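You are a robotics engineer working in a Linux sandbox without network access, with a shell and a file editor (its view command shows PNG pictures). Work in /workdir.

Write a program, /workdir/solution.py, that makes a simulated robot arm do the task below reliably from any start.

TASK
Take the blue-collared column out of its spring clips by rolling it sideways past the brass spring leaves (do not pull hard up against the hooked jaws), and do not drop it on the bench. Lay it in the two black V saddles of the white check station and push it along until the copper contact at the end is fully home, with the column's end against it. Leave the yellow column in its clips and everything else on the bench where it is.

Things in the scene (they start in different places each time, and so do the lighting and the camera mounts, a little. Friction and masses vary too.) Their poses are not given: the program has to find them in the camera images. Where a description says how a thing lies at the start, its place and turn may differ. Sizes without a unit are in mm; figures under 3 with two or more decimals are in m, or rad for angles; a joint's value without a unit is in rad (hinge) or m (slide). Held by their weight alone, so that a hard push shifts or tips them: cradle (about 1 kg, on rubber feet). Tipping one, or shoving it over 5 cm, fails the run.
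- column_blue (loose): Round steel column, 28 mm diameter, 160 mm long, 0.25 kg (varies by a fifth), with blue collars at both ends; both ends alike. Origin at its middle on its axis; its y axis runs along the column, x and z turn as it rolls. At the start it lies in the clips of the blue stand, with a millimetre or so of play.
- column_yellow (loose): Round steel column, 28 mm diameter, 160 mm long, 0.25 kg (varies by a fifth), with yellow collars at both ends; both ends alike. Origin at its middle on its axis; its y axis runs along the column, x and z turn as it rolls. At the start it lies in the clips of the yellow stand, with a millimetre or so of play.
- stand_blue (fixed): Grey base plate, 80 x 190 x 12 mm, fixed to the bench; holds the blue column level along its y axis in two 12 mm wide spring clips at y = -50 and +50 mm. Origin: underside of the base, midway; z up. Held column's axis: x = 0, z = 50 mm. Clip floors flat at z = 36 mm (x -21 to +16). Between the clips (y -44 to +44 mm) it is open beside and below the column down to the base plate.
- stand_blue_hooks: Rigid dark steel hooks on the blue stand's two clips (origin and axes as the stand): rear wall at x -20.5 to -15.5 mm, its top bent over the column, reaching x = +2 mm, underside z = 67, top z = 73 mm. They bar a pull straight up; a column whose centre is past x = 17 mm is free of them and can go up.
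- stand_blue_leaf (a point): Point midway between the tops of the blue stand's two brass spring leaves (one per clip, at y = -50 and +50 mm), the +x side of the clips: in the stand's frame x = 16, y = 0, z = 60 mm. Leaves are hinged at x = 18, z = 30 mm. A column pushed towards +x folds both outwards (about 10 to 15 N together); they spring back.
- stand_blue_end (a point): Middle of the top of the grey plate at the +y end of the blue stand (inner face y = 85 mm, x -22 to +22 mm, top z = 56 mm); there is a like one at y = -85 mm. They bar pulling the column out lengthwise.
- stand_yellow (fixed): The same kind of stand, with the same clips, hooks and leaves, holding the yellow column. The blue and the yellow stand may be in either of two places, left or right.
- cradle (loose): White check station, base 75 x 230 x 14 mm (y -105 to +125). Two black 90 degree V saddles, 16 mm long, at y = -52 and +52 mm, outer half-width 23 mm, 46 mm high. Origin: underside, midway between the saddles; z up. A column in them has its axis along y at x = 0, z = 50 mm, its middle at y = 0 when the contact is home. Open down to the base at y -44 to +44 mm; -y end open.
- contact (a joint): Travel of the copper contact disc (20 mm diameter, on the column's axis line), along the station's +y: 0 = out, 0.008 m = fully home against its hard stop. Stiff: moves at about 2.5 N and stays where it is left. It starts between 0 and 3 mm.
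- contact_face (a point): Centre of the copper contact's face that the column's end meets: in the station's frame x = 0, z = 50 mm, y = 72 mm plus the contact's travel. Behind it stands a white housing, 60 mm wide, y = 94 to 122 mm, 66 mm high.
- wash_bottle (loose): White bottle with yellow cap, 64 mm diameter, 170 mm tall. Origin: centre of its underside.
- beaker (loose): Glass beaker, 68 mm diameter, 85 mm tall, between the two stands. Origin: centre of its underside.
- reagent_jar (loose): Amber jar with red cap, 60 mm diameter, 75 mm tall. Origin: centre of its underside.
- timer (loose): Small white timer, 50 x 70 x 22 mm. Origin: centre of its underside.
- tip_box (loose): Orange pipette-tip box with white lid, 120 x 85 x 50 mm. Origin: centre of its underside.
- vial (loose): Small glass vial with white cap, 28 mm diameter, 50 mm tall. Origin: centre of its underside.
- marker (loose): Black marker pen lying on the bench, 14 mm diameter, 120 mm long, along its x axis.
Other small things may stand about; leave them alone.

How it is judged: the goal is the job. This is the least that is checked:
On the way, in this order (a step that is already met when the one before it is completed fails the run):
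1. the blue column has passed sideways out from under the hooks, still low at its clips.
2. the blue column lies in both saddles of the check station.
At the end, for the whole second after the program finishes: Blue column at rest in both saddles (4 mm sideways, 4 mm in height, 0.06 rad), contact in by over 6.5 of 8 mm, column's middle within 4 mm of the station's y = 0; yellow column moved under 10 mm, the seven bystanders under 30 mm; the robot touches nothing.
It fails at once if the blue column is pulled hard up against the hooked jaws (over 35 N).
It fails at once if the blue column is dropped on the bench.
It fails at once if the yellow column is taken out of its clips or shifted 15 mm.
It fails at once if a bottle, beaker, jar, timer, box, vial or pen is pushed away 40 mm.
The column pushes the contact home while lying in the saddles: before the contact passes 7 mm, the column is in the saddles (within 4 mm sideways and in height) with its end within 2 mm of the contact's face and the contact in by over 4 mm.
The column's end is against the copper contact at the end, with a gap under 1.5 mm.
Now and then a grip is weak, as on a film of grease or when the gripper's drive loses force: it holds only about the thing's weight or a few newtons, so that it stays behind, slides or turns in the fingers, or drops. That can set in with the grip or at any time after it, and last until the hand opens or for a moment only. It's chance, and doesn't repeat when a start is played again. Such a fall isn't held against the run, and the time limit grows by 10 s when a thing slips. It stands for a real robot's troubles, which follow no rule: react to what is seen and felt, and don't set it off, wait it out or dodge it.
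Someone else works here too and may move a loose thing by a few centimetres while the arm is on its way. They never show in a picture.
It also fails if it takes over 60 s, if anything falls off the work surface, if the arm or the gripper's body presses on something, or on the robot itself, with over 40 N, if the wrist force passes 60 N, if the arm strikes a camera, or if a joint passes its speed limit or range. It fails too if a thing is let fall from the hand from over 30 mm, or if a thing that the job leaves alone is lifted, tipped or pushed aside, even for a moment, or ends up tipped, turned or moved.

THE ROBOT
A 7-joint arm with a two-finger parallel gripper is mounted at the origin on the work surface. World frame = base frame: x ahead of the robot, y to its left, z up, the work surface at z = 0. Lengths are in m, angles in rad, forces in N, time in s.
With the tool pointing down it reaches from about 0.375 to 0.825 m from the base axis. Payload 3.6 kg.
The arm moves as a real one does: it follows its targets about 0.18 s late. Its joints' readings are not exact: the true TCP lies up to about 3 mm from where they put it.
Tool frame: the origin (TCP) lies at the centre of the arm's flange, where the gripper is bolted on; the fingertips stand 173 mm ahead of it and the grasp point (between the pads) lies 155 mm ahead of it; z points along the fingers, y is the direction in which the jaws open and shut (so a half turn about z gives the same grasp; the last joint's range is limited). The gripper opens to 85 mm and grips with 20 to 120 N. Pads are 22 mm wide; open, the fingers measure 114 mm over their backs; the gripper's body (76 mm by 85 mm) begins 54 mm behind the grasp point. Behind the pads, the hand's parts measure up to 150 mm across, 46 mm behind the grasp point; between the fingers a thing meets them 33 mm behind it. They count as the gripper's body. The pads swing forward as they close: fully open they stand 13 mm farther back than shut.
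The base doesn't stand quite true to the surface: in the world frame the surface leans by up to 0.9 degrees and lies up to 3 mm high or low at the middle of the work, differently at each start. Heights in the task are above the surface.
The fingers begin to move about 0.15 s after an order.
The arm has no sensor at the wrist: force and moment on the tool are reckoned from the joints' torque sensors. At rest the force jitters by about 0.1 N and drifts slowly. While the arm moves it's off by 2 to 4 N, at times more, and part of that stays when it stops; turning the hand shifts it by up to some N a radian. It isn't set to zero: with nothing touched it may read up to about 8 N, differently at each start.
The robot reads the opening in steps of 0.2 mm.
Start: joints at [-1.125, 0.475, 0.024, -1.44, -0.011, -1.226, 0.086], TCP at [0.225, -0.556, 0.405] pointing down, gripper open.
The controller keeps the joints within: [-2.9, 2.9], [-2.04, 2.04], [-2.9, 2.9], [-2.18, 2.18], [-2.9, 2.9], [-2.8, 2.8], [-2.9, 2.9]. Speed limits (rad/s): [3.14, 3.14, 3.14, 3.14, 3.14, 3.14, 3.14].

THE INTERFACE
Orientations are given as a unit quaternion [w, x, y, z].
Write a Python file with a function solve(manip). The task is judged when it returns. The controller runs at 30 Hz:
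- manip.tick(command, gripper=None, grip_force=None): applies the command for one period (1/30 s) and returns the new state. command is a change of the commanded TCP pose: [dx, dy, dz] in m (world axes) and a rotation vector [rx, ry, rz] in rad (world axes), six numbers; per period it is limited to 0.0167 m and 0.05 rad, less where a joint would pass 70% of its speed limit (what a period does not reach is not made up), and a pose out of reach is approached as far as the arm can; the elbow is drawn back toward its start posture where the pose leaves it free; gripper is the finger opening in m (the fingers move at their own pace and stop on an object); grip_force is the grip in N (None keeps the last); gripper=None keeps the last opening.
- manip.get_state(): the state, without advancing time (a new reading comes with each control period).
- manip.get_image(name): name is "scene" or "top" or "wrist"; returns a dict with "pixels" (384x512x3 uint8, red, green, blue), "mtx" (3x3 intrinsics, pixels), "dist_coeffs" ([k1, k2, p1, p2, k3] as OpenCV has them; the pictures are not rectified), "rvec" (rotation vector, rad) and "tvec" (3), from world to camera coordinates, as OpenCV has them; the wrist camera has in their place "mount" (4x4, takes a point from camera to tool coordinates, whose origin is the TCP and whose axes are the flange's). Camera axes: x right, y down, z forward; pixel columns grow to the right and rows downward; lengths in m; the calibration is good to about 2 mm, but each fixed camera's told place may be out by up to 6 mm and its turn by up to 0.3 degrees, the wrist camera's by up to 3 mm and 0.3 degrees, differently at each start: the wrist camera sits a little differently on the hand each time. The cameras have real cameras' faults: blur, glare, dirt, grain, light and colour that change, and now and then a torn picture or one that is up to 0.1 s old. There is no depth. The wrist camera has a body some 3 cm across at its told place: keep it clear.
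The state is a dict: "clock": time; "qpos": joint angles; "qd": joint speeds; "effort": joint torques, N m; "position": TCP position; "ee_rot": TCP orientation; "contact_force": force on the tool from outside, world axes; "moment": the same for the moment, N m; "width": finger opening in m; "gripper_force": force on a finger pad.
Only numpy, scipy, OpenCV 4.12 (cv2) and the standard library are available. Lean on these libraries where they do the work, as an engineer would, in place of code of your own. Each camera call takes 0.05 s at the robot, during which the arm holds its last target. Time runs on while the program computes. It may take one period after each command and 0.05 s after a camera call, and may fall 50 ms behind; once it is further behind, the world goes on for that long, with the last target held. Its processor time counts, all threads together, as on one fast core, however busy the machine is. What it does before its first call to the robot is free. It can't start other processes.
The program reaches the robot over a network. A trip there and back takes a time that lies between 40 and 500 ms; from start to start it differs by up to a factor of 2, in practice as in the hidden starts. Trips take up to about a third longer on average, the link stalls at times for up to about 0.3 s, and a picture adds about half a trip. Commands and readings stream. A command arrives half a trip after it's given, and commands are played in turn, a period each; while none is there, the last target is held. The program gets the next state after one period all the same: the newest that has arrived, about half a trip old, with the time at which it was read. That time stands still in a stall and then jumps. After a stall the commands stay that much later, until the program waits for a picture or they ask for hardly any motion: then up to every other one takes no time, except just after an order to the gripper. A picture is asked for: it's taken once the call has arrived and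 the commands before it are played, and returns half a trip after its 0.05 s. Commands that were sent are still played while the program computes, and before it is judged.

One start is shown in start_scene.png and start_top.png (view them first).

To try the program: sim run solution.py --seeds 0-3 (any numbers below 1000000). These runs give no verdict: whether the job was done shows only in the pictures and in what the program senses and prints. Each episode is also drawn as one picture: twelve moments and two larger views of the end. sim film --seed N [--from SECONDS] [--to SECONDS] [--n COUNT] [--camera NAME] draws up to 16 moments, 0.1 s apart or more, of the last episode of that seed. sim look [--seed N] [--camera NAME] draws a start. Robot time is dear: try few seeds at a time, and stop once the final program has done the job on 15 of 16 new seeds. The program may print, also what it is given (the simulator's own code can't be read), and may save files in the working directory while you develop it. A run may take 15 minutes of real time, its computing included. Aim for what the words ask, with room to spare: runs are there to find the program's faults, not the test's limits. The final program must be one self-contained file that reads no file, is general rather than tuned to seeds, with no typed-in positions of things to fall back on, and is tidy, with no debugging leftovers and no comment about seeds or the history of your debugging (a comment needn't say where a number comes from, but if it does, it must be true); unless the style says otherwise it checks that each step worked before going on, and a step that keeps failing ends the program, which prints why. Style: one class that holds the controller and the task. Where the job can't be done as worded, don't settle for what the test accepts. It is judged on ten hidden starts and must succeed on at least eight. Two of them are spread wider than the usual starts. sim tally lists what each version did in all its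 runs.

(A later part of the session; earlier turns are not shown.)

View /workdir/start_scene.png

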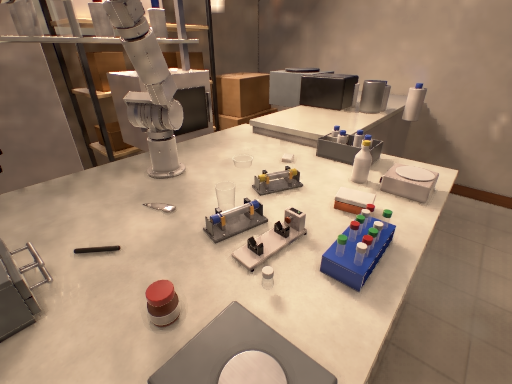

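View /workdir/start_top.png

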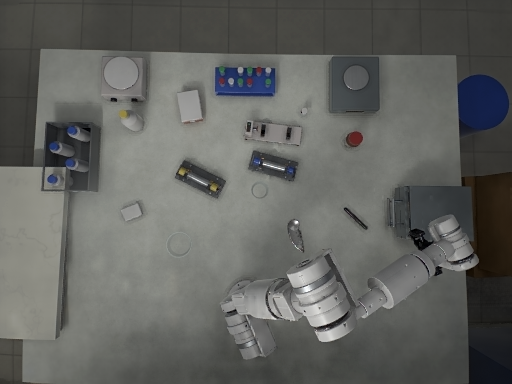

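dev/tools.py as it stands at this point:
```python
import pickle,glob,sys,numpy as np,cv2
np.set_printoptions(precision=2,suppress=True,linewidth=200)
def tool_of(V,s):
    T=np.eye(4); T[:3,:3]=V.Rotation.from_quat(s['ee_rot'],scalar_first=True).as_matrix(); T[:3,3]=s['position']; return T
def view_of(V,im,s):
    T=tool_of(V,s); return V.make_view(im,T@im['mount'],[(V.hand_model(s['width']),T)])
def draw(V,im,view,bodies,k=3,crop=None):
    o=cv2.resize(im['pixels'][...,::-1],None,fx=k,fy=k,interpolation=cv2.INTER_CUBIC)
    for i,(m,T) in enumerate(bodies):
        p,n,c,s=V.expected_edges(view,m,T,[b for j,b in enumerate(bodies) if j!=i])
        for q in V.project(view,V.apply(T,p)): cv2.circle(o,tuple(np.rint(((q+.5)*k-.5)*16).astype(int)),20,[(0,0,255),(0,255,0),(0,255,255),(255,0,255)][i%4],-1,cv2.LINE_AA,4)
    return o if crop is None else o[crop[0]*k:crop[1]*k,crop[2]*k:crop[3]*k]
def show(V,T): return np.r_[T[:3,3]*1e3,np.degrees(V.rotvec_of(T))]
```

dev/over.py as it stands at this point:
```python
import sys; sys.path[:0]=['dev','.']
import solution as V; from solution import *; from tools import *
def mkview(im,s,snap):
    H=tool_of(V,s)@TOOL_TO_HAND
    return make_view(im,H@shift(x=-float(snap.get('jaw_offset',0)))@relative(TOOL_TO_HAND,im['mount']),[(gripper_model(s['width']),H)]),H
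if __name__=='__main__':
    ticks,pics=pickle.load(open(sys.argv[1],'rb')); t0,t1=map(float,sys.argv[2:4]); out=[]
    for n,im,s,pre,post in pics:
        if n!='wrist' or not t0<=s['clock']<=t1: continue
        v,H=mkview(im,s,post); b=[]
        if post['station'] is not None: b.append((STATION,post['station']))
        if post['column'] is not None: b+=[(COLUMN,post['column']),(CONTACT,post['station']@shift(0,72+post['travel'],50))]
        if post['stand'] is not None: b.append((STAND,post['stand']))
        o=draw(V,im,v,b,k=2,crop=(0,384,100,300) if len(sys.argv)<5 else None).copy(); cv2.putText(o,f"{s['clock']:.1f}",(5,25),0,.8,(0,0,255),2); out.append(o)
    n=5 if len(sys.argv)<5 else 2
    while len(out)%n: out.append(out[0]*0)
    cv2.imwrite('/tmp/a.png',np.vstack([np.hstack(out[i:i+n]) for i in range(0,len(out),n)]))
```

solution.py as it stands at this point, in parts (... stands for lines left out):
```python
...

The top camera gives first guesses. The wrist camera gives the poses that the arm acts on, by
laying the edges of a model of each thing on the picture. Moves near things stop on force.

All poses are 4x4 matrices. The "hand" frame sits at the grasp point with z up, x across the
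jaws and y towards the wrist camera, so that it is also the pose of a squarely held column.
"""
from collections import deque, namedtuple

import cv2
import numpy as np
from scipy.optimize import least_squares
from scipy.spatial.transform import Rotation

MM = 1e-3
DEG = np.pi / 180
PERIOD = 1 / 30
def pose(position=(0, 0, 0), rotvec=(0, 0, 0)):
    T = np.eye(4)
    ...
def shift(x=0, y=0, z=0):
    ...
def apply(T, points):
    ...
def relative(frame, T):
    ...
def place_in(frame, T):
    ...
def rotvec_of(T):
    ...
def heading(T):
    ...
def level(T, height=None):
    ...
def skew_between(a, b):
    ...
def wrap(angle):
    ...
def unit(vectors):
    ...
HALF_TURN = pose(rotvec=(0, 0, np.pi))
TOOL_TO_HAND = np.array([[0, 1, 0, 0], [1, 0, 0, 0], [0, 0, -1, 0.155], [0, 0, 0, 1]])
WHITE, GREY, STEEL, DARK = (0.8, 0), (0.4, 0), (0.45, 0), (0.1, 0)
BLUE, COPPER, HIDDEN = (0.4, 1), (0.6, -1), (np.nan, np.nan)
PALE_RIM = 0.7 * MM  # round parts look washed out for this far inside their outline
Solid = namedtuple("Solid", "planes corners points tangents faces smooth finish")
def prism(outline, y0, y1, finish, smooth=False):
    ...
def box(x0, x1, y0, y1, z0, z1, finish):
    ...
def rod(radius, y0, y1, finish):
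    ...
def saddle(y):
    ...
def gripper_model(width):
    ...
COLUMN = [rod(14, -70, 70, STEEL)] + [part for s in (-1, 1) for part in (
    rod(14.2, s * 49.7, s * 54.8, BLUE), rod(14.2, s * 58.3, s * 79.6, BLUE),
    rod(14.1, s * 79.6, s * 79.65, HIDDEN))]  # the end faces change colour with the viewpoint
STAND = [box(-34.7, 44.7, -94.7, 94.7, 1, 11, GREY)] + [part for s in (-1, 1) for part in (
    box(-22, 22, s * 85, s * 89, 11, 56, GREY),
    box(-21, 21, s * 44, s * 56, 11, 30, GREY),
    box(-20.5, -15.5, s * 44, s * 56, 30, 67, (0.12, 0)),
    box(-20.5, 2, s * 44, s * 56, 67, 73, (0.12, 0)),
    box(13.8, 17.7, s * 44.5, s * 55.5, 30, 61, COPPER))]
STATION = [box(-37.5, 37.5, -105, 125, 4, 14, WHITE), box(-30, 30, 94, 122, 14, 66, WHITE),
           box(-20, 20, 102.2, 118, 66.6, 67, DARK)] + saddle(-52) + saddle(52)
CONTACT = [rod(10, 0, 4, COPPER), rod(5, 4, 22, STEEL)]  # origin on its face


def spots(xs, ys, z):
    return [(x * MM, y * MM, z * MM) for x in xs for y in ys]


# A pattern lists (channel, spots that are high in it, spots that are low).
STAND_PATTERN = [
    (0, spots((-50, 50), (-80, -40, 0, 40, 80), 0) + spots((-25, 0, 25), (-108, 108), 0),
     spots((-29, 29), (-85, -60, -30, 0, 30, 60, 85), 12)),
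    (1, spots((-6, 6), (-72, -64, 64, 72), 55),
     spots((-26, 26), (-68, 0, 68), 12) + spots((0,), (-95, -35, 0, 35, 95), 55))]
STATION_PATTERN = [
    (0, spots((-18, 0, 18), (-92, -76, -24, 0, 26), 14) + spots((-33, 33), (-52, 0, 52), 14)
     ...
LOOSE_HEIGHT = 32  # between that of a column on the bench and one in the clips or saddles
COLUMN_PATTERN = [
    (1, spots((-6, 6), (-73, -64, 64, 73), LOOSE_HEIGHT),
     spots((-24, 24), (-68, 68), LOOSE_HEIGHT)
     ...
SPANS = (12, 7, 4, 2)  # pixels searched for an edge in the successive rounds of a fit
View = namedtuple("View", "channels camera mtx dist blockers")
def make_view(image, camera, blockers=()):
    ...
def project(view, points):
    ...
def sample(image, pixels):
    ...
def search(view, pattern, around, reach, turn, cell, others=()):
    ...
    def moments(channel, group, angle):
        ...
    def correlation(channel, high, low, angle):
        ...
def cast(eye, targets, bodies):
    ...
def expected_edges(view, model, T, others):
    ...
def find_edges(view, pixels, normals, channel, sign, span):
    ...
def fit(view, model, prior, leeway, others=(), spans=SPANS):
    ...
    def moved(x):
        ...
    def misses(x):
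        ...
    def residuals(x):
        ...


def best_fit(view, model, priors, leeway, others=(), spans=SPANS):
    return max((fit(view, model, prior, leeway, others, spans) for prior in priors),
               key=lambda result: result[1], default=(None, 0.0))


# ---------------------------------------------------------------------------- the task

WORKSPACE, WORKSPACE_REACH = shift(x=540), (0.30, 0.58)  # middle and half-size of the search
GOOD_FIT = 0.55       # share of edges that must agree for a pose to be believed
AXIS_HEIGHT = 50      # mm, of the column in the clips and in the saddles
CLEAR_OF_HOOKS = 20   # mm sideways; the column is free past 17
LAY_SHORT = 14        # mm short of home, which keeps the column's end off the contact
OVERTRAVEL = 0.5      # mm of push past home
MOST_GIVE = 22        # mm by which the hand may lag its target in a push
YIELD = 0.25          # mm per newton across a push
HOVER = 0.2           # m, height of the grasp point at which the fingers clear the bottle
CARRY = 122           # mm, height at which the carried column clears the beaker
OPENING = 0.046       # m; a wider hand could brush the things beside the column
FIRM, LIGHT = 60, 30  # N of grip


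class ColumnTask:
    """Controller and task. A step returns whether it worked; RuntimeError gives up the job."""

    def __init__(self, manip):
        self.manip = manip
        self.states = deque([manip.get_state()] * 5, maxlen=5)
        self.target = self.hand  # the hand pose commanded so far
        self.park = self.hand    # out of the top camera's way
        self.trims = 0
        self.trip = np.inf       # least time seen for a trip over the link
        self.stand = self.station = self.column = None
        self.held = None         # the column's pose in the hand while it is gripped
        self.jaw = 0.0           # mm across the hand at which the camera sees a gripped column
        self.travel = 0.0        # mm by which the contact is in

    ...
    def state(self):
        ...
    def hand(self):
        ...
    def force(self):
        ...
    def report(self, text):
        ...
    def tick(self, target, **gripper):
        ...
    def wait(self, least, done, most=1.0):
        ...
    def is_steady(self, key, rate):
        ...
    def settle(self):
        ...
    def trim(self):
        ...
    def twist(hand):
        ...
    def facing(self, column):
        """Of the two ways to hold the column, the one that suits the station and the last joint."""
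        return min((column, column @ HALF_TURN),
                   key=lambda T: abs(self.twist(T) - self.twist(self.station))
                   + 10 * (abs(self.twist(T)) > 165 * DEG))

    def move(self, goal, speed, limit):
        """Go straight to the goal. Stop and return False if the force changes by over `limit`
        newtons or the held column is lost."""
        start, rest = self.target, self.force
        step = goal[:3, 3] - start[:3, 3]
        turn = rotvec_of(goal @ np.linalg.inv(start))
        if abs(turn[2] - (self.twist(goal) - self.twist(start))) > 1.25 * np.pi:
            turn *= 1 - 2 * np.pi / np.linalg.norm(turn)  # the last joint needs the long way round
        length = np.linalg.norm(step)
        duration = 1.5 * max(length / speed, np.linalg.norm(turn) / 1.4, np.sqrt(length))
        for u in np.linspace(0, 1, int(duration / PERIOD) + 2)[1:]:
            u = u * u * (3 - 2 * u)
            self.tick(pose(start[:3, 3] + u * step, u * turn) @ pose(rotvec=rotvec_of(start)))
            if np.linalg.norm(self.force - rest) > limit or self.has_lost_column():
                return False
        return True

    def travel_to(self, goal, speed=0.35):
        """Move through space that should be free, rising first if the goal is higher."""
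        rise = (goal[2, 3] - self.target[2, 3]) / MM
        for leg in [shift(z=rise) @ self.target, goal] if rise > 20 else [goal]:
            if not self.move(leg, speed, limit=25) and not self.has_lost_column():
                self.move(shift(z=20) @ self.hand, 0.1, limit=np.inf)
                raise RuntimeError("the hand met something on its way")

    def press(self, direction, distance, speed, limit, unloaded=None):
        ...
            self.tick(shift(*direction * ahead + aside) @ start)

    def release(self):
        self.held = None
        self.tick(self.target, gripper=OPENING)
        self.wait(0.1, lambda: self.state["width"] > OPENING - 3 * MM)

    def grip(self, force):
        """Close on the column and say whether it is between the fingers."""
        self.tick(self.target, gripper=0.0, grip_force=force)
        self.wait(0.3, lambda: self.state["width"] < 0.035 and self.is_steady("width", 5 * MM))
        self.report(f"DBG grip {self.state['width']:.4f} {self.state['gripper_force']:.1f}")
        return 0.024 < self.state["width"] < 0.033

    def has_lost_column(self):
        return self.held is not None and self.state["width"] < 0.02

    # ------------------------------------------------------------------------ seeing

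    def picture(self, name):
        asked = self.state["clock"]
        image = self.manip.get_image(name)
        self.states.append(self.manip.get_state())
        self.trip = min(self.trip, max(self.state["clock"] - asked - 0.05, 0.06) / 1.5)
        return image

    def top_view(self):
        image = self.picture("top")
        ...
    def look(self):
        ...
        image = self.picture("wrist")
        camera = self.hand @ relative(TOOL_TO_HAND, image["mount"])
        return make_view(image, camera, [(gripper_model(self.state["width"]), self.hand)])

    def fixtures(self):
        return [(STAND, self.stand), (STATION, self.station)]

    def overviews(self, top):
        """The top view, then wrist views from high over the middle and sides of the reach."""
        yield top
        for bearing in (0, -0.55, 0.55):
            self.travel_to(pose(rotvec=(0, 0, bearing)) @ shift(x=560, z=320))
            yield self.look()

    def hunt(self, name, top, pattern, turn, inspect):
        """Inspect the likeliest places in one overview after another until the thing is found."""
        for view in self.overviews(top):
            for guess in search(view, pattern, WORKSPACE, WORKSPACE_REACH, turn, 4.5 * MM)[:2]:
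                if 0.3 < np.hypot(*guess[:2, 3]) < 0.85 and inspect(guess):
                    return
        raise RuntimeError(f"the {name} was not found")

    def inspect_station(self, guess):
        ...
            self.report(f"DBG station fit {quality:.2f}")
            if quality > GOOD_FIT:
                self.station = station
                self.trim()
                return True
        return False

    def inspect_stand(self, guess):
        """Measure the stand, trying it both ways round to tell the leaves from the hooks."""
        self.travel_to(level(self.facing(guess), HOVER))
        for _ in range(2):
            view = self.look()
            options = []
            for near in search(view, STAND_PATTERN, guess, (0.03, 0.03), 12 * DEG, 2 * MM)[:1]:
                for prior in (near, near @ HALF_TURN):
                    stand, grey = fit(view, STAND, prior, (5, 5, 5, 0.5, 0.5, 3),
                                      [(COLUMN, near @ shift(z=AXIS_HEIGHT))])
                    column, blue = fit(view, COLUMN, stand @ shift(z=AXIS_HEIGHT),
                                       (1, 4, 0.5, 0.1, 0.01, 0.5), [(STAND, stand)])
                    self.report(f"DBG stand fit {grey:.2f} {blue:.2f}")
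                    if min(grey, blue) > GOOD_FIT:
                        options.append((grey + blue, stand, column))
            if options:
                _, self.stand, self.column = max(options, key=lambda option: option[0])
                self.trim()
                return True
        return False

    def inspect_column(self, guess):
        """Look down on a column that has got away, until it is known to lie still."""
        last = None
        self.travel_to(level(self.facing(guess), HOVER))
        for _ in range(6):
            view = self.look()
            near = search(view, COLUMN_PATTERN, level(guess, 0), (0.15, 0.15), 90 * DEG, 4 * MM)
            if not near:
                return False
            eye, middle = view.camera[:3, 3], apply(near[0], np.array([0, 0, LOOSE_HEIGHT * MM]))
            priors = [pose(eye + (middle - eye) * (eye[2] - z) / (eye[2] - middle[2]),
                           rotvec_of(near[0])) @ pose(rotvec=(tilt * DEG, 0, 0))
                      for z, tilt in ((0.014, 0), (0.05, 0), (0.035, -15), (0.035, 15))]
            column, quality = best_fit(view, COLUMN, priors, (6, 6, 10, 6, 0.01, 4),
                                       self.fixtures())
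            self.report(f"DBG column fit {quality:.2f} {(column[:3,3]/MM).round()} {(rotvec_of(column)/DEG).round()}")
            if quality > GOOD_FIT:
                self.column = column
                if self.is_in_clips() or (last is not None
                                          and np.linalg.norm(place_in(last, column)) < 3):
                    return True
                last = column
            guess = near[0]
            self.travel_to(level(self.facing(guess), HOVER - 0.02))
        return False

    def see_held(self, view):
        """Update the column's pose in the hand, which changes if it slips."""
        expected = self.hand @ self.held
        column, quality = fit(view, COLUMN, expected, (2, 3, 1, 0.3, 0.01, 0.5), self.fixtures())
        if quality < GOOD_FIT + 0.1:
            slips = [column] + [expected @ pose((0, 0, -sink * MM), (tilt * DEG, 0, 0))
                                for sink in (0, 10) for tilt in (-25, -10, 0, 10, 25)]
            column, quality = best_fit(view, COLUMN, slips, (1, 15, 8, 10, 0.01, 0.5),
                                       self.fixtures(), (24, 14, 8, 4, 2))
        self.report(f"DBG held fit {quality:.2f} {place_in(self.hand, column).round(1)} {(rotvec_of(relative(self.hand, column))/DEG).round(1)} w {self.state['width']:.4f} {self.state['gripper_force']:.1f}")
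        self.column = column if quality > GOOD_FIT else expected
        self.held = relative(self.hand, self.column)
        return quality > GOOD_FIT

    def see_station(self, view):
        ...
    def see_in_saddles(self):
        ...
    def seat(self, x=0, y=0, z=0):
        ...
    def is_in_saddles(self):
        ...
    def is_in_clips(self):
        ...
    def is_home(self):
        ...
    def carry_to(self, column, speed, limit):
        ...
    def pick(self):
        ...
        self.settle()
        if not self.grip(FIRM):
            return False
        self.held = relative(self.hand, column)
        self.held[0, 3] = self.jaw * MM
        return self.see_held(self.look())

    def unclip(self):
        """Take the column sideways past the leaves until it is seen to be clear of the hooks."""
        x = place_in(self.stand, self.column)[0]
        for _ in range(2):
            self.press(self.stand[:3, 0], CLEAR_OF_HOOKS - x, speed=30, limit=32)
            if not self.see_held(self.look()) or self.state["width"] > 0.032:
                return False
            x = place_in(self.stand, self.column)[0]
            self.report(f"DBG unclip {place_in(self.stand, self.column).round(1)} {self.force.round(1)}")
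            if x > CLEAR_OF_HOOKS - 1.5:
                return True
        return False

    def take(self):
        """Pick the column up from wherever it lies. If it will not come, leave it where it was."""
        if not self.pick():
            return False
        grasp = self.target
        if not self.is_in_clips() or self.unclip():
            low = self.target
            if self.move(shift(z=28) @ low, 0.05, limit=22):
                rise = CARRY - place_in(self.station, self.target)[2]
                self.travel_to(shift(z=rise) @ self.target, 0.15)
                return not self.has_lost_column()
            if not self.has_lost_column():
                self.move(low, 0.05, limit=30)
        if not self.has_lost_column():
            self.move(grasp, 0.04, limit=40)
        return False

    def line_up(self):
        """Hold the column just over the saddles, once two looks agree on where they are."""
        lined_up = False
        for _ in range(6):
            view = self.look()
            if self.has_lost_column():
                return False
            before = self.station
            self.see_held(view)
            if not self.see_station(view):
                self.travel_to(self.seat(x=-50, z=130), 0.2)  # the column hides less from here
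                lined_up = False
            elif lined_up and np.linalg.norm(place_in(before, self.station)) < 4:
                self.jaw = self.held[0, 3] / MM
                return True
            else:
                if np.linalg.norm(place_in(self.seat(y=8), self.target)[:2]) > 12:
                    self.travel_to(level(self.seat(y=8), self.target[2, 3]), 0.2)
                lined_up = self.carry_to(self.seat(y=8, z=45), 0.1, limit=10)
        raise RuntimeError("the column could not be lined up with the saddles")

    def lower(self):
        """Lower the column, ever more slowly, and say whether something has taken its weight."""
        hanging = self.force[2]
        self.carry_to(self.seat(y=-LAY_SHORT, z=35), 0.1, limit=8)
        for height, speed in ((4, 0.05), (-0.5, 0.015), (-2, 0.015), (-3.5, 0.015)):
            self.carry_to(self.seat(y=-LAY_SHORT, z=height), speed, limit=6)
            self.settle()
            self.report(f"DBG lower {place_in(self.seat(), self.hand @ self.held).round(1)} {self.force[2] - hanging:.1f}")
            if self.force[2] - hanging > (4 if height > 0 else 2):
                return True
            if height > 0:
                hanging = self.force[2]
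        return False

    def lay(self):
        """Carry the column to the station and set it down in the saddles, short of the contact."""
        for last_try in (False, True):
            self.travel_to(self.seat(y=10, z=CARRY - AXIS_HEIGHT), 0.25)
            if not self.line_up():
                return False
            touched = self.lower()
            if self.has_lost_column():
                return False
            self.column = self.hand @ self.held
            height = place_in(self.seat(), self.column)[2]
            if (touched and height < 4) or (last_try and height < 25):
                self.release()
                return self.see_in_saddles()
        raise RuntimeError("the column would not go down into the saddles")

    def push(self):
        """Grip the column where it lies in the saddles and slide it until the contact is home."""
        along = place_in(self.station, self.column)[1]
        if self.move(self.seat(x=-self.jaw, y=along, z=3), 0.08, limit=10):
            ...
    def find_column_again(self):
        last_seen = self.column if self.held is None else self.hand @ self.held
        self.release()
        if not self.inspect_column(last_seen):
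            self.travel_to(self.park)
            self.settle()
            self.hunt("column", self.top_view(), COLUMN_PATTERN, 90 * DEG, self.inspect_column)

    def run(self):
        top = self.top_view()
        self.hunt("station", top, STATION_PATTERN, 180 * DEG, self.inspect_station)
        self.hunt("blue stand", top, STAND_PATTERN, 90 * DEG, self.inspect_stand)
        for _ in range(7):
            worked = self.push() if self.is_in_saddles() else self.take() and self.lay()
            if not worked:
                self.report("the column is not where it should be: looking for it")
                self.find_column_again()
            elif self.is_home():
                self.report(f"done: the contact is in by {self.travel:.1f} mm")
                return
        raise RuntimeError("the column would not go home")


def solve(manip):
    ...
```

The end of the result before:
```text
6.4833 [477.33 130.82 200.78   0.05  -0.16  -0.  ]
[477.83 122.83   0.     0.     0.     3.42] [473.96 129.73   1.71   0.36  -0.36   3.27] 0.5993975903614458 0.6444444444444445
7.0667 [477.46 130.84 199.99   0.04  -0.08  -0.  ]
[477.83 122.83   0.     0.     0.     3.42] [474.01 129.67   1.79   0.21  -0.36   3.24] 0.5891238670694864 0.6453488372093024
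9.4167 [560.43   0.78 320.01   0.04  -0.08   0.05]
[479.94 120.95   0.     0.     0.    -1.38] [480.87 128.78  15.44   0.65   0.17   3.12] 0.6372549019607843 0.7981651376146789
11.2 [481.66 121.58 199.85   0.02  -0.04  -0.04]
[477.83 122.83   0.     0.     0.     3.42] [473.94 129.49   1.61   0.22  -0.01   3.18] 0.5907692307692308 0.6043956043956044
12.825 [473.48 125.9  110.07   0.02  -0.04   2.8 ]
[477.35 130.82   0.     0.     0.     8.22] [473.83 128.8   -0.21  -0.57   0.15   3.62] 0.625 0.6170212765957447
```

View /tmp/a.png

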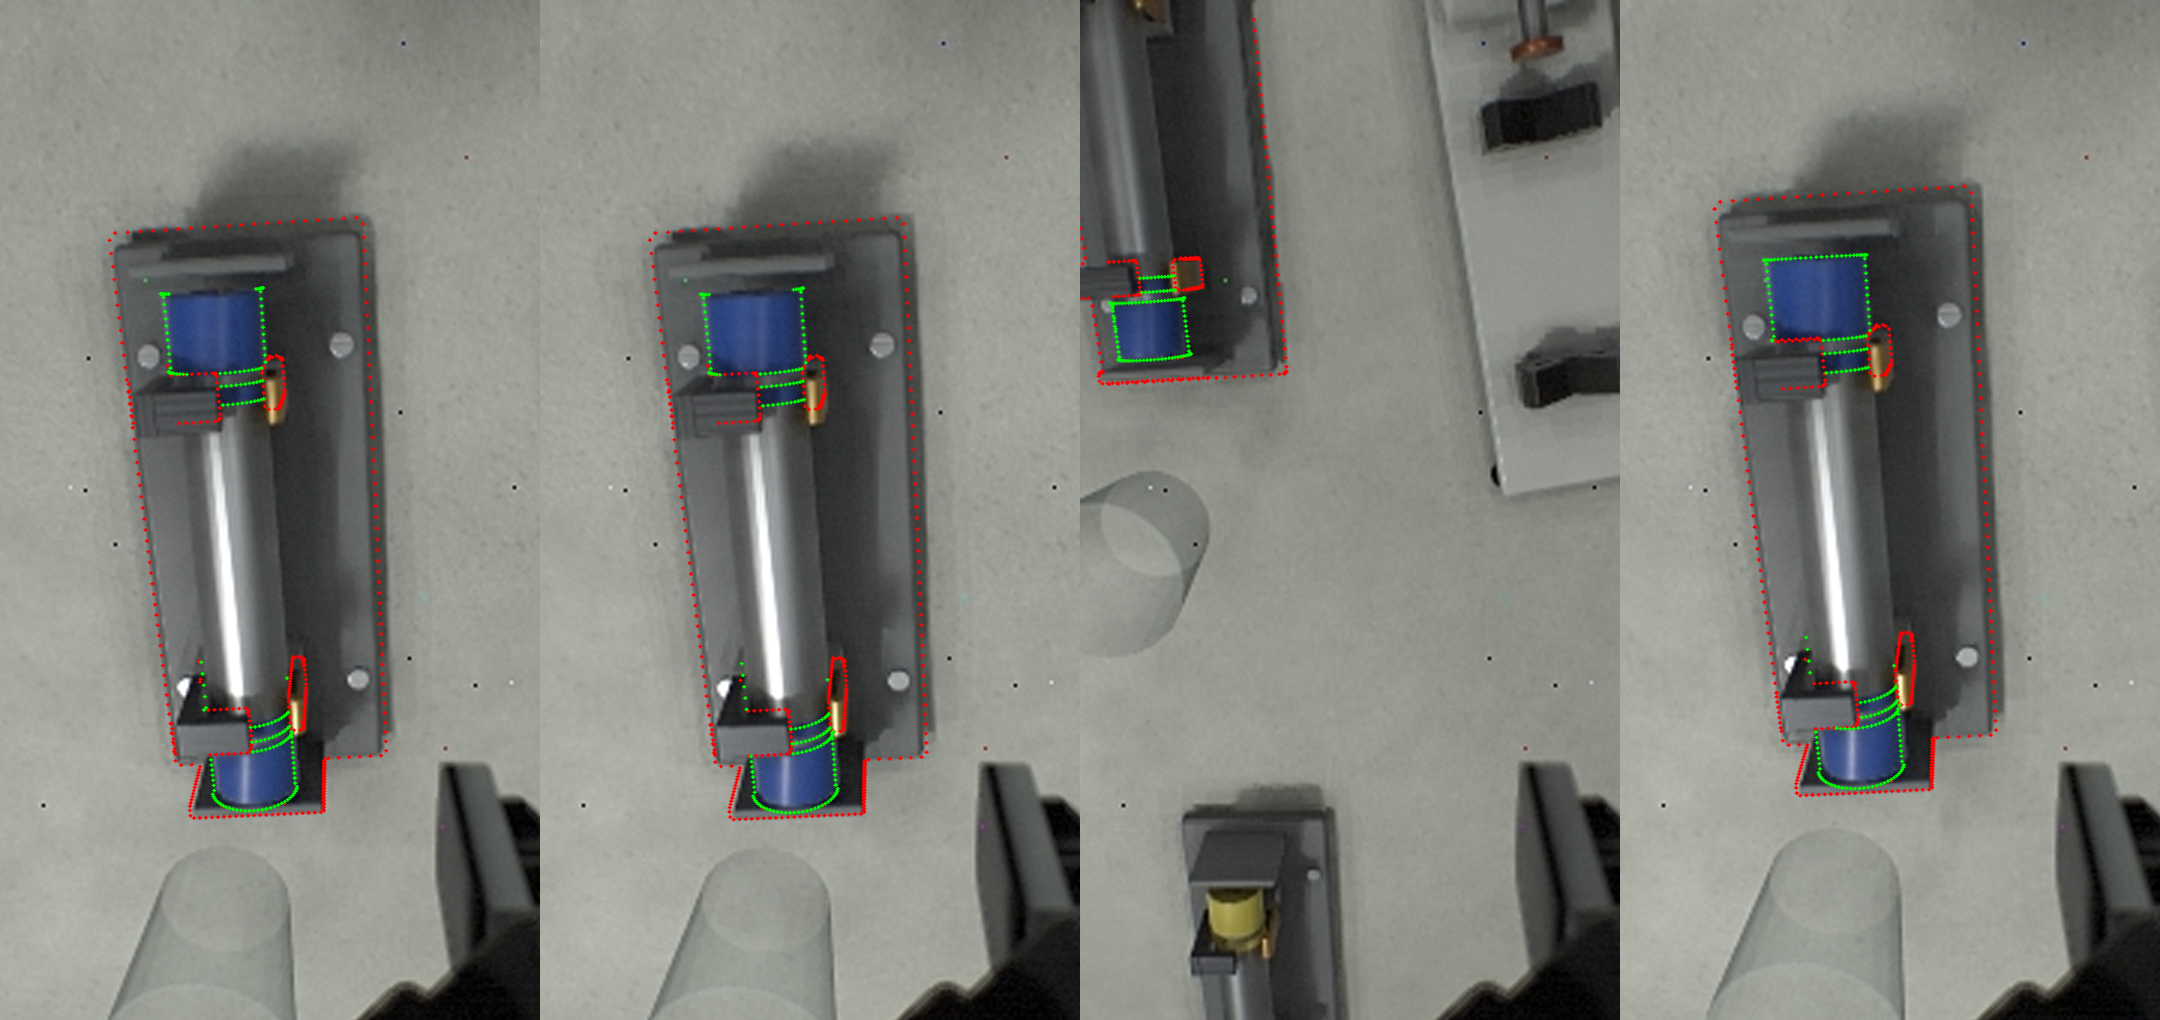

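```bash
cd /workdir; python3 - <<'E'
s=open('solution.py').read()
def rep(a,b):
    global s
    assert s.count(a)==1,a
    s=s.replace(a,b)
def block(a,b,new):
    global s
    i=s.index(a); j=s.index(b,i); s=s[:i]+new+s[j:]

block("    def inspect_stand(","    def see_held(",'''    def inspect_stand(self, guess):
        """Place the stand by its column, whose colour no shadow can mimic. Both ways round are
        tried, to tell the side with the leaves from the side with the hooks."""
        self.travel_to(level(self.facing(guess), HOVER))
        for _ in range(2):
            view = self.look()
            options = []
            for near in search(view, STAND_PATTERN, guess, (0.03, 0.03), 12 * DEG, 2 * MM)[:1]:
                for prior in (near, near @ HALF_TURN):
                    column, blue = fit(view, COLUMN, prior @ shift(z=AXIS_HEIGHT),
                                       (5, 5, 5, 0.5, 0.01, 3), [(STAND, prior)], (16,) + SPANS)
                    stand = column @ shift(z=-AXIS_HEIGHT)
                    _, grey = fit(view, STAND, stand, (0.5, 1, 0.5, 0.1, 0.3, 0.1),
                                  [(COLUMN, column)], (4, 2))
                    self.report(f"DBG stand fit {grey:.2f} {blue:.2f}")
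                    if blue > GOOD_FIT and blue + grey > 2 * GOOD_FIT:
                        options.append((grey + blue, stand, column))
            if options:
                _, self.stand, self.column = max(options, key=lambda option: option[0])
                self.trim()
                return True
        return False

    def inspect_column(self, guess):
        """Look down on a column that has got away, until it is known to lie still."""
        last, misses = None, 0
        for _ in range(7):
            self.travel_to(level(self.facing(guess), HOVER + 0.07 if last is None else HOVER))
            view = self.look()
            near = search(view, COLUMN_PATTERN, level(self.target, 0), (0.32, 0.2), 90 * DEG,
                          4 * MM)[:2]
            column, quality = best_fit(view, COLUMN, [T for T in near for T in ways_to_lie(view, T)],
                                       (6, 6, 10, 6, 0.01, 4), self.fixtures())
            self.report(f"DBG column fit {quality:.2f} {len(near)} {(column[:3,3]/MM).round() if near else 0} {(rotvec_of(column)/DEG).round() if near else 0}")
            if quality > GOOD_FIT:
                self.column = column
                if last is not None and np.linalg.norm(place_in(last, column)[:2]) < 4:
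                    return True
                guess = last = column
            else:
                misses += 1
                if not near or misses > 1:
                    return False
                guess, last = near[0], None
            if not is_in_reach(guess):
                return False
        return False

''')
rep("if 0.3 < np.hypot(*guess[:2, 3]) < 0.85 and inspect(guess):","if is_in_reach(guess) and inspect(guess):")
rep("\n\nclass ColumnTask:",'''

def is_in_reach(T):
    return 0.3 < np.hypot(*T[:2, 3]) < 0.85


class ColumnTask:''')
rep("# ---------------------------------------------------------------------------- the task",'''def ways_to_lie(view, match):
    """Column poses along the line of sight of a match: on the bench, raised, or leaning."""
    eye, middle = view.camera[:3, 3], apply(match, np.array([0, 0, LOOSE_HEIGHT * MM]))
    return [pose(eye + (middle - eye) * (eye[2] - height * MM) / (eye[2] - middle[2]),
                 rotvec_of(match)) @ pose(rotvec=(tilt * DEG, 0, 0))
            for height, tilt in ((14, 0), (55, 0), (35, -15), (35, 15))]


# ---------------------------------------------------------------------------- the task''')
rep("def spots(",'''def overlap(first, second):
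    """Whether two placed models share any space, judged by the points along their edges."""
    for (model, T), (other, U) in ((first, second), (second, first)):
        points = apply(relative(U, T), np.vstack([solid.points for solid in model]))
        if any(np.all(points @ s.planes[:, :3].T < s.planes[:, 3], axis=1).any() for s in other):
            return True
    return False


def spots(''')
block("    def overviews(","    def hunt(",'''    def overviews(self):
        """Wrist views from high over the middle and the sides of the arm's reach."""
        for bearing in (0, -0.55, 0.55):
            self.travel_to(pose(rotvec=(0, 0, bearing)) @ shift(x=560, z=320))
            yield self.look()

''')
rep('''    def hunt(self, name, top, pattern, turn, inspect):
        """Inspect the likeliest places in one overview after another until the thing is found."""
        for view in self.overviews(top):''','''    def hunt(self, name, pattern, turn, inspect, *views):
        """Inspect the likeliest places in the given views, then in overviews, until it is found."""
        for view in chain(views, self.overviews()):''')
rep("from collections import deque, namedtuple\n","from collections import deque, namedtuple\nfrom itertools import chain, product\n")
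rep('self.hunt("station", top, STATION_PATTERN, 180 * DEG, self.inspect_station)','self.hunt("station", STATION_PATTERN, 180 * DEG, self.inspect_station, top)')
rep('self.hunt("blue stand", top, STAND_PATTERN, 90 * DEG, self.inspect_stand)','self.hunt("blue stand", STAND_PATTERN, 90 * DEG, self.inspect_stand, top)')
rep('''            self.travel_to(self.park)
            self.settle()
            self.hunt("column", self.top_view(), COLUMN_PATTERN, 90 * DEG, self.inspect_column)''','''            self.hunt("column", COLUMN_PATTERN, 90 * DEG, self.inspect_column)''')
rep("        self.park = self.hand    # out of the top camera's way\n","")
rep('''            if np.linalg.norm(self.force - rest) > limit or self.has_lost_column():
                return False
        return True
''','''            if self.has_lost_column():
                return False
            if np.linalg.norm(self.force - rest) > limit:
                self.halt()
                return False
        return True

    def halt(self):
        """Take the target, which runs ahead of the arm, straight back to where the arm is."""
        back = (self.hand[:3, 3] - self.target[:3, 3]) / MM
        count = int(np.linalg.norm(back) / 10) + 1
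        for _ in range(count):
            self.tick(shift(*back / count) @ self.target)
''')
rep('''                self.move(shift(z=20) @ self.hand, 0.1, limit=np.inf)
''','')
block("    def grip(","    def has_lost_column",'''    def grip(self, force):
        """Close on the column, again if the grip feels weak; say if it is between the fingers."""
        for again in (False, True):
            if again:
                self.report("the grip is weak: gripping again")
                self.release()
            self.tick(self.target, gripper=0.0, grip_force=force)
            self.wait(0.3, lambda: self.state["width"] < 0.035 and self.is_steady("width", 5 * MM))
            if not self.grip_is_weak():
                break
        return 0.024 < self.state["width"] < 0.033

    def grip_is_weak(self):
        return self.state["width"] > 0.024 and self.state["gripper_force"] < LIGHT / 2

''')
block("    def pick(","    def unclip(",'''    def choose_grasp(self):
        """Turn the column's frame to face the hand and return the hand's pose in that frame:
        as near the middle and as deep as the bench, the stand and the station allow."""
        usual = self.facing(self.column)
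        tips_off_bench = max(21 - place_in(self.station, usual)[2], 0)
        gripper = gripper_model(OPENING)
        options = product((0, 5, 9, 12), (usual, usual @ HALF_TURN), (0, 15, -15, 30, 45))
        for rise, column, along in options:
            grasp = shift(y=along, z=min(tips_off_bench + rise, 18))
            if abs(self.twist(column)) < MOST_TWIST and not any(
                    overlap((gripper, column @ grasp), fixture) for fixture in self.fixtures()):
                self.column = column
                self.report(f"DBG grasp {rise} {column is usual} {along}")
                return grasp
        raise RuntimeError("the column lies where the fingers cannot get round it")

    def pick(self):
        """Grip the column, after a second look from just above it."""
        grasp, clipped = self.choose_grasp(), self.is_in_clips()
        self.tick(self.target, gripper=OPENING)
        above = self.column @ grasp
        self.travel_to(level(above, self.target[2, 3]))
        self.travel_to(level(above, self.station[2, 3] + 0.115), 0.2)
        column, quality = fit(self.look(), COLUMN, self.column, (2, 2, 1.5, 0.3, 0.01, 0.5),
                              self.fixtures())
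        self.report(f"DBG pick fit {quality:.2f} {place_in(self.column, column).round(1)} err {place_in(self.target, self.hand).round(1)}")
        if quality < GOOD_FIT:
            return False
        if clipped:
            self.stand = column @ relative(self.column, self.stand)
        self.column = column
        self.trim()
        if not self.move(column @ grasp, 0.08 if clipped else 0.03, limit=10):
            return False
        self.settle()
        return self.hold()

    def hold(self):
        """Grip the column firmly and see how it sits in the hand."""
        if not self.grip(FIRM):
            return False
        self.held = relative(self.hand, self.column)
        self.held[0, 3] = self.jaw * MM
        return self.see_held(self.look())

''')
rep("+ 10 * (abs(self.twist(T)) > 165 * DEG))","+ 10 * (abs(self.twist(T)) > MOST_TWIST))")
rep("OPENING = 0.046 ","MOST_TWIST = 165 * DEG  # of the last joint\nOPENING = 0.046 ")
block("    def take(","    def line_up(",'''    def take(self):
        """Pick the column up from wherever it lies. If it will not come, or the grip turns weak
        before it is lifted, put it back and try once more from there."""
        if not self.pick():
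            return False
        grasp, column = self.target, self.column
        for again in (False, True):
            if again:
                self.report("the column did not come: gripping again")
                self.column = self.hand @ self.held
                self.release()
                if not self.hold():
                    return False
            if (not self.is_in_clips() or self.unclip()) and not self.grip_is_weak() and self.lift():
                return True
            if self.has_lost_column():
                return False
            self.move(grasp, 0.04, limit=40)
            self.settle()
        return False

    def lift(self):
        """Raise the column to carrying height, slowly at first; lower it again if it is caught."""
        low = self.target
        if self.move(shift(z=28) @ low, 0.05, limit=20):
            rise = CARRY - place_in(self.station, self.hand @ self.held)[2]
            self.travel_to(shift(z=CARRY - place_in(self.station, self.target)[2]) @ self.target, 0.15)
            return not self.has_lost_column()
        if not self.has_lost_column():
            self.move(low, 0.05, limit=30)
        return False

''')
rep("        grasp, column = self.target, self.column\n","        grasp = self.target\n")
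rep('''            rise = CARRY - place_in(self.station, self.hand @ self.held)[2]
            self.travel_to(shift(z=CARRY - place_in(self.station, self.target)[2]) @ self.target, 0.15)
''','''            rise = CARRY - place_in(self.station, self.target @ self.held)[2]
            self.travel_to(shift(z=rise) @ self.target, 0.15)
''')
block("    def lower(","    def lay(",'''    def lower(self):
        """Lower the column, ever more slowly, and say whether something has taken its weight."""
        for height, speed in ((35, 0.1), (4, 0.035)):
            if not self.carry_to(self.seat(y=-LAY_SHORT, z=height), speed, limit=10):
                return True
        self.settle()
        hanging = self.force[2]
        for height in (-0.5, -2, -3.5):
            self.carry_to(self.seat(y=-LAY_SHORT, z=height), 0.015, limit=20)
            self.settle()
            self.report(f"DBG lower {place_in(self.seat(), self.hand @ self.held).round(1)} {self.force[2] - hanging:.1f}")
            if self.force[2] - hanging > 2:
                return True
        return False

''')
rep("            self.travel_to(self.seat(y=10, z=CARRY - AXIS_HEIGHT), 0.25)\n","            self.travel_to(self.seat(y=10, z=CARRY - AXIS_HEIGHT) @ np.linalg.inv(self.held), 0.25)\n")
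rep('''                if np.linalg.norm(place_in(self.seat(y=8), self.target)[:2]) > 12:
                    self.travel_to(level(self.seat(y=8), self.target[2, 3]), 0.2)
                lined_up = self.carry_to(self.seat(y=8, z=45), 0.1, limit=10)
''','''                x, y, z = place_in(self.seat(y=8), self.column)
                if np.hypot(x, y) > 12:
                    self.carry_to(self.seat(y=8, z=max(z, 45)), 0.2, limit=15)
                lined_up = self.carry_to(self.seat(y=8, z=45), 0.1, limit=15)
''')
open('solution.py','w').write(s)
E
cat > dev/t6.py <<'E'
import sys; sys.path[:0]=['dev','.']
import solution as V; from solution import *; from tools import *; from over import mkview
for f in sorted(glob.glob('data/run_*.pkl')):
    ticks,pics=pickle.load(open(f,'rb'))
    i=[k for k,p in enumerate(pics) if p[4]['stand'] is not None][0]; S=pics[i][4]['stand']
    v,H=mkview(pics[i][1],pics[i][2],{}); near=search(v,STAND_PATTERN,level(S,0),(0.03, 0.03), 12 * DEG, 2 * MM)[0]; r=[]
    for prior in (near, near @ HALF_TURN):
        column, blue = fit(v, COLUMN, prior @ shift(z=AXIS_HEIGHT),(5, 5, 5, 0.5, 0.01, 3), [(STAND, prior)], (16,) + SPANS)
        stand = column @ shift(z=-AXIS_HEIGHT)
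        _, grey = fit(v, STAND, stand, (0.5, 1, 0.5, 0.1, 0.3, 0.1),[(COLUMN, column)], (4, 2)); r.append((blue,grey,column,stand))
    v,H=mkview(pics[i+1][1],pics[i+1][2],{}); c2,q=fit(v,COLUMN,r[0][2],(2, 2, 1.5, 0.3, 0.01, 0.5),[(STAND,r[0][3])])
    print(f[-12:-4],np.round([r[0][:2],r[1][:2]],2).ravel(),'vs old',show(V,relative(S,r[0][3]))[:4],'second',round(q,2),show(V,relative(r[0][2],c2))[[0,1,2,3,5]])
E
OMP_NUM_THREADS=1 python3 dev/t6.py
```

```text
21479915 [0.75 0.76 0.7  0.47] vs old [ 0.85  0.74 -0.82 -0.36] second 0.78 [ 1.97 -0.19  1.14  0.24  0.07]
21499167 [0.76 0.79 0.65 0.46] vs old [ 1.01  0.51 -1.5  -0.32] second 0.71 [-1.28 -1.02  0.09  0.04 -0.07]
21499582 [0.74 0.82 0.61 0.39] vs old [-0.08 -0.29 -0.64 -0.15] second 0.73 [ 0.55  0.28 -0.15  0.11  0.14]
21500556 [0.68 0.77 0.59 0.37] vs old [ 0.4  -0.1  -1.87 -0.06] second 0.82 [ 1.9  -0.27  0.99  0.11  0.22]
21562184 [0.85 0.84 0.66 0.49] vs old [ 0.36 -0.38  0.11  0.01] second 0.7 [ 4.96 -5.89  0.56  0.01 -0.27]
21562243 [0.76 0.75 0.62 0.38] vs old [ 0.72 -0.82  0.06 -0.4 ] second 0.76 [ 0.76 -0.93  0.52  0.11  0.16]
21562267 [0.71 0.8  0.56 0.41] vs old [ 1.42 -0.74  0.02 -0.05] second 0.74 [ 0.07 -0.9  -0.26 -0.04  0.03]
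21562380 [0.75 0.83 0.63 0.45] vs old [ 1.25  1.85  0.54 -0.06] second 0.84 [ 0.89 -0.72  0.66  0.06  0.27]
21581195 [0.69 0.67 0.62 0.5 ] vs old [-0.08  1.38 -0.06  0.13] second 0.74 [ 0.96  1.92 -0.42  0.02  0.29]
21581681 [0.71 0.83 0.63 0.44] vs old [-0.02  0.14  0.04  0.01] second 0.79 [-0.14  0.27  0.27  0.11  0.14]
21581909 [0.81 0.79 0.54 0.42] vs old [ 0.9  -2.66 -1.8  -0.4 ] second 0.8 [ 1.16 -0.46  1.51  0.08  0.04]
21582132 [0.84 0.73 0.73 0.48] vs old [ 0.96  1.84 -0.29 -0.13] second 0.84 [ 1.02 -0.63  0.3   0.08  0.26]
21590307 [0.75 0.85 0.65 0.48] vs old [ 0.83 -1.34 -0.35 -0.16] second 0.77 [ 1.78 -2.58  0.89 -0.02 -0.02]
21590575 [0.73 0.77 0.58 0.39] vs old [ 1.04 -2.9  -1.6  -0.26] second 0.79 [1.56 0.12 0.95 0.15 0.16]
21590776 [0.65 0.8  0.58 0.48] vs old [ 1.07  0.2  -0.2  -0.22] second 0.8 [1.91 0.13 0.62 0.1  0.27]
21597907 [0.73 0.82 0.61 0.41] vs old [ 0.08  0.27 -1.59 -0.15] second 0.84 [ 0.64 -0.18  0.11  0.26  0.32]
21612934 [0.74 0.75 0.63 0.37] vs old [ 0.28 -0.1  -2.01 -0.1 ] second 0.84 [ 1.66 -0.46  0.69  0.15  0.27]
21613096 [0.74 0.81 0.6  0.42] vs old [ 0.12  0.11 -1.33 -0.31] second 0.84 [ 0.6  -0.17  0.1   0.26  0.31]
21613211 [0.75 0.74 0.62 0.37] vs old [ 0.68 -0.81  0.08 -0.41] second 0.73 [ 1.53 -0.33  0.87  0.13  0.24]
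21613515 [0.78 0.77 0.58 0.39] vs old [ 1.07 -2.91 -1.61 -0.27] second 0.77 [1.51 0.09 0.89 0.14 0.12]
21628213 [0.83 0.7  0.62 0.41] vs old [ 0.38 -0.89 -1.3   0.72] second 0.81 [ 0.96 -0.92  0.49  0.04  0.14]
21628777 [0.68 0.86 0.54 0.44] vs old [ 0.82 -0.47  1.18  0.24] second 0.77 [0.53 0.69 0.58 0.   0.11]
21629778 [0.74 0.66 0.63 0.52] vs old [-0.32 -4.69 -2.76  0.53] second 0.84 [ 0.65 -1.06  0.33  0.2   0.3 ]
21629905 [0.74 0.78 0.65 0.5 ] vs old [ 0.06 -3.33 -3.59  0.12] second 0.73 [ 1.82 -0.07  0.65 -0.05  0.19]
21640467 [0.74 0.81 0.64 0.44] vs old [ 0.74  1.46 -0.46 -0.45] second 0.8 [ 1.06 -0.78  0.75  0.06  0.11]
21640686 [0.71 0.82 0.6  0.44] vs old [ 0.9  -0.47 -0.29 -0.3 ] second 0.79 [ 1.71 -0.32  0.76  0.07  0.19]
```

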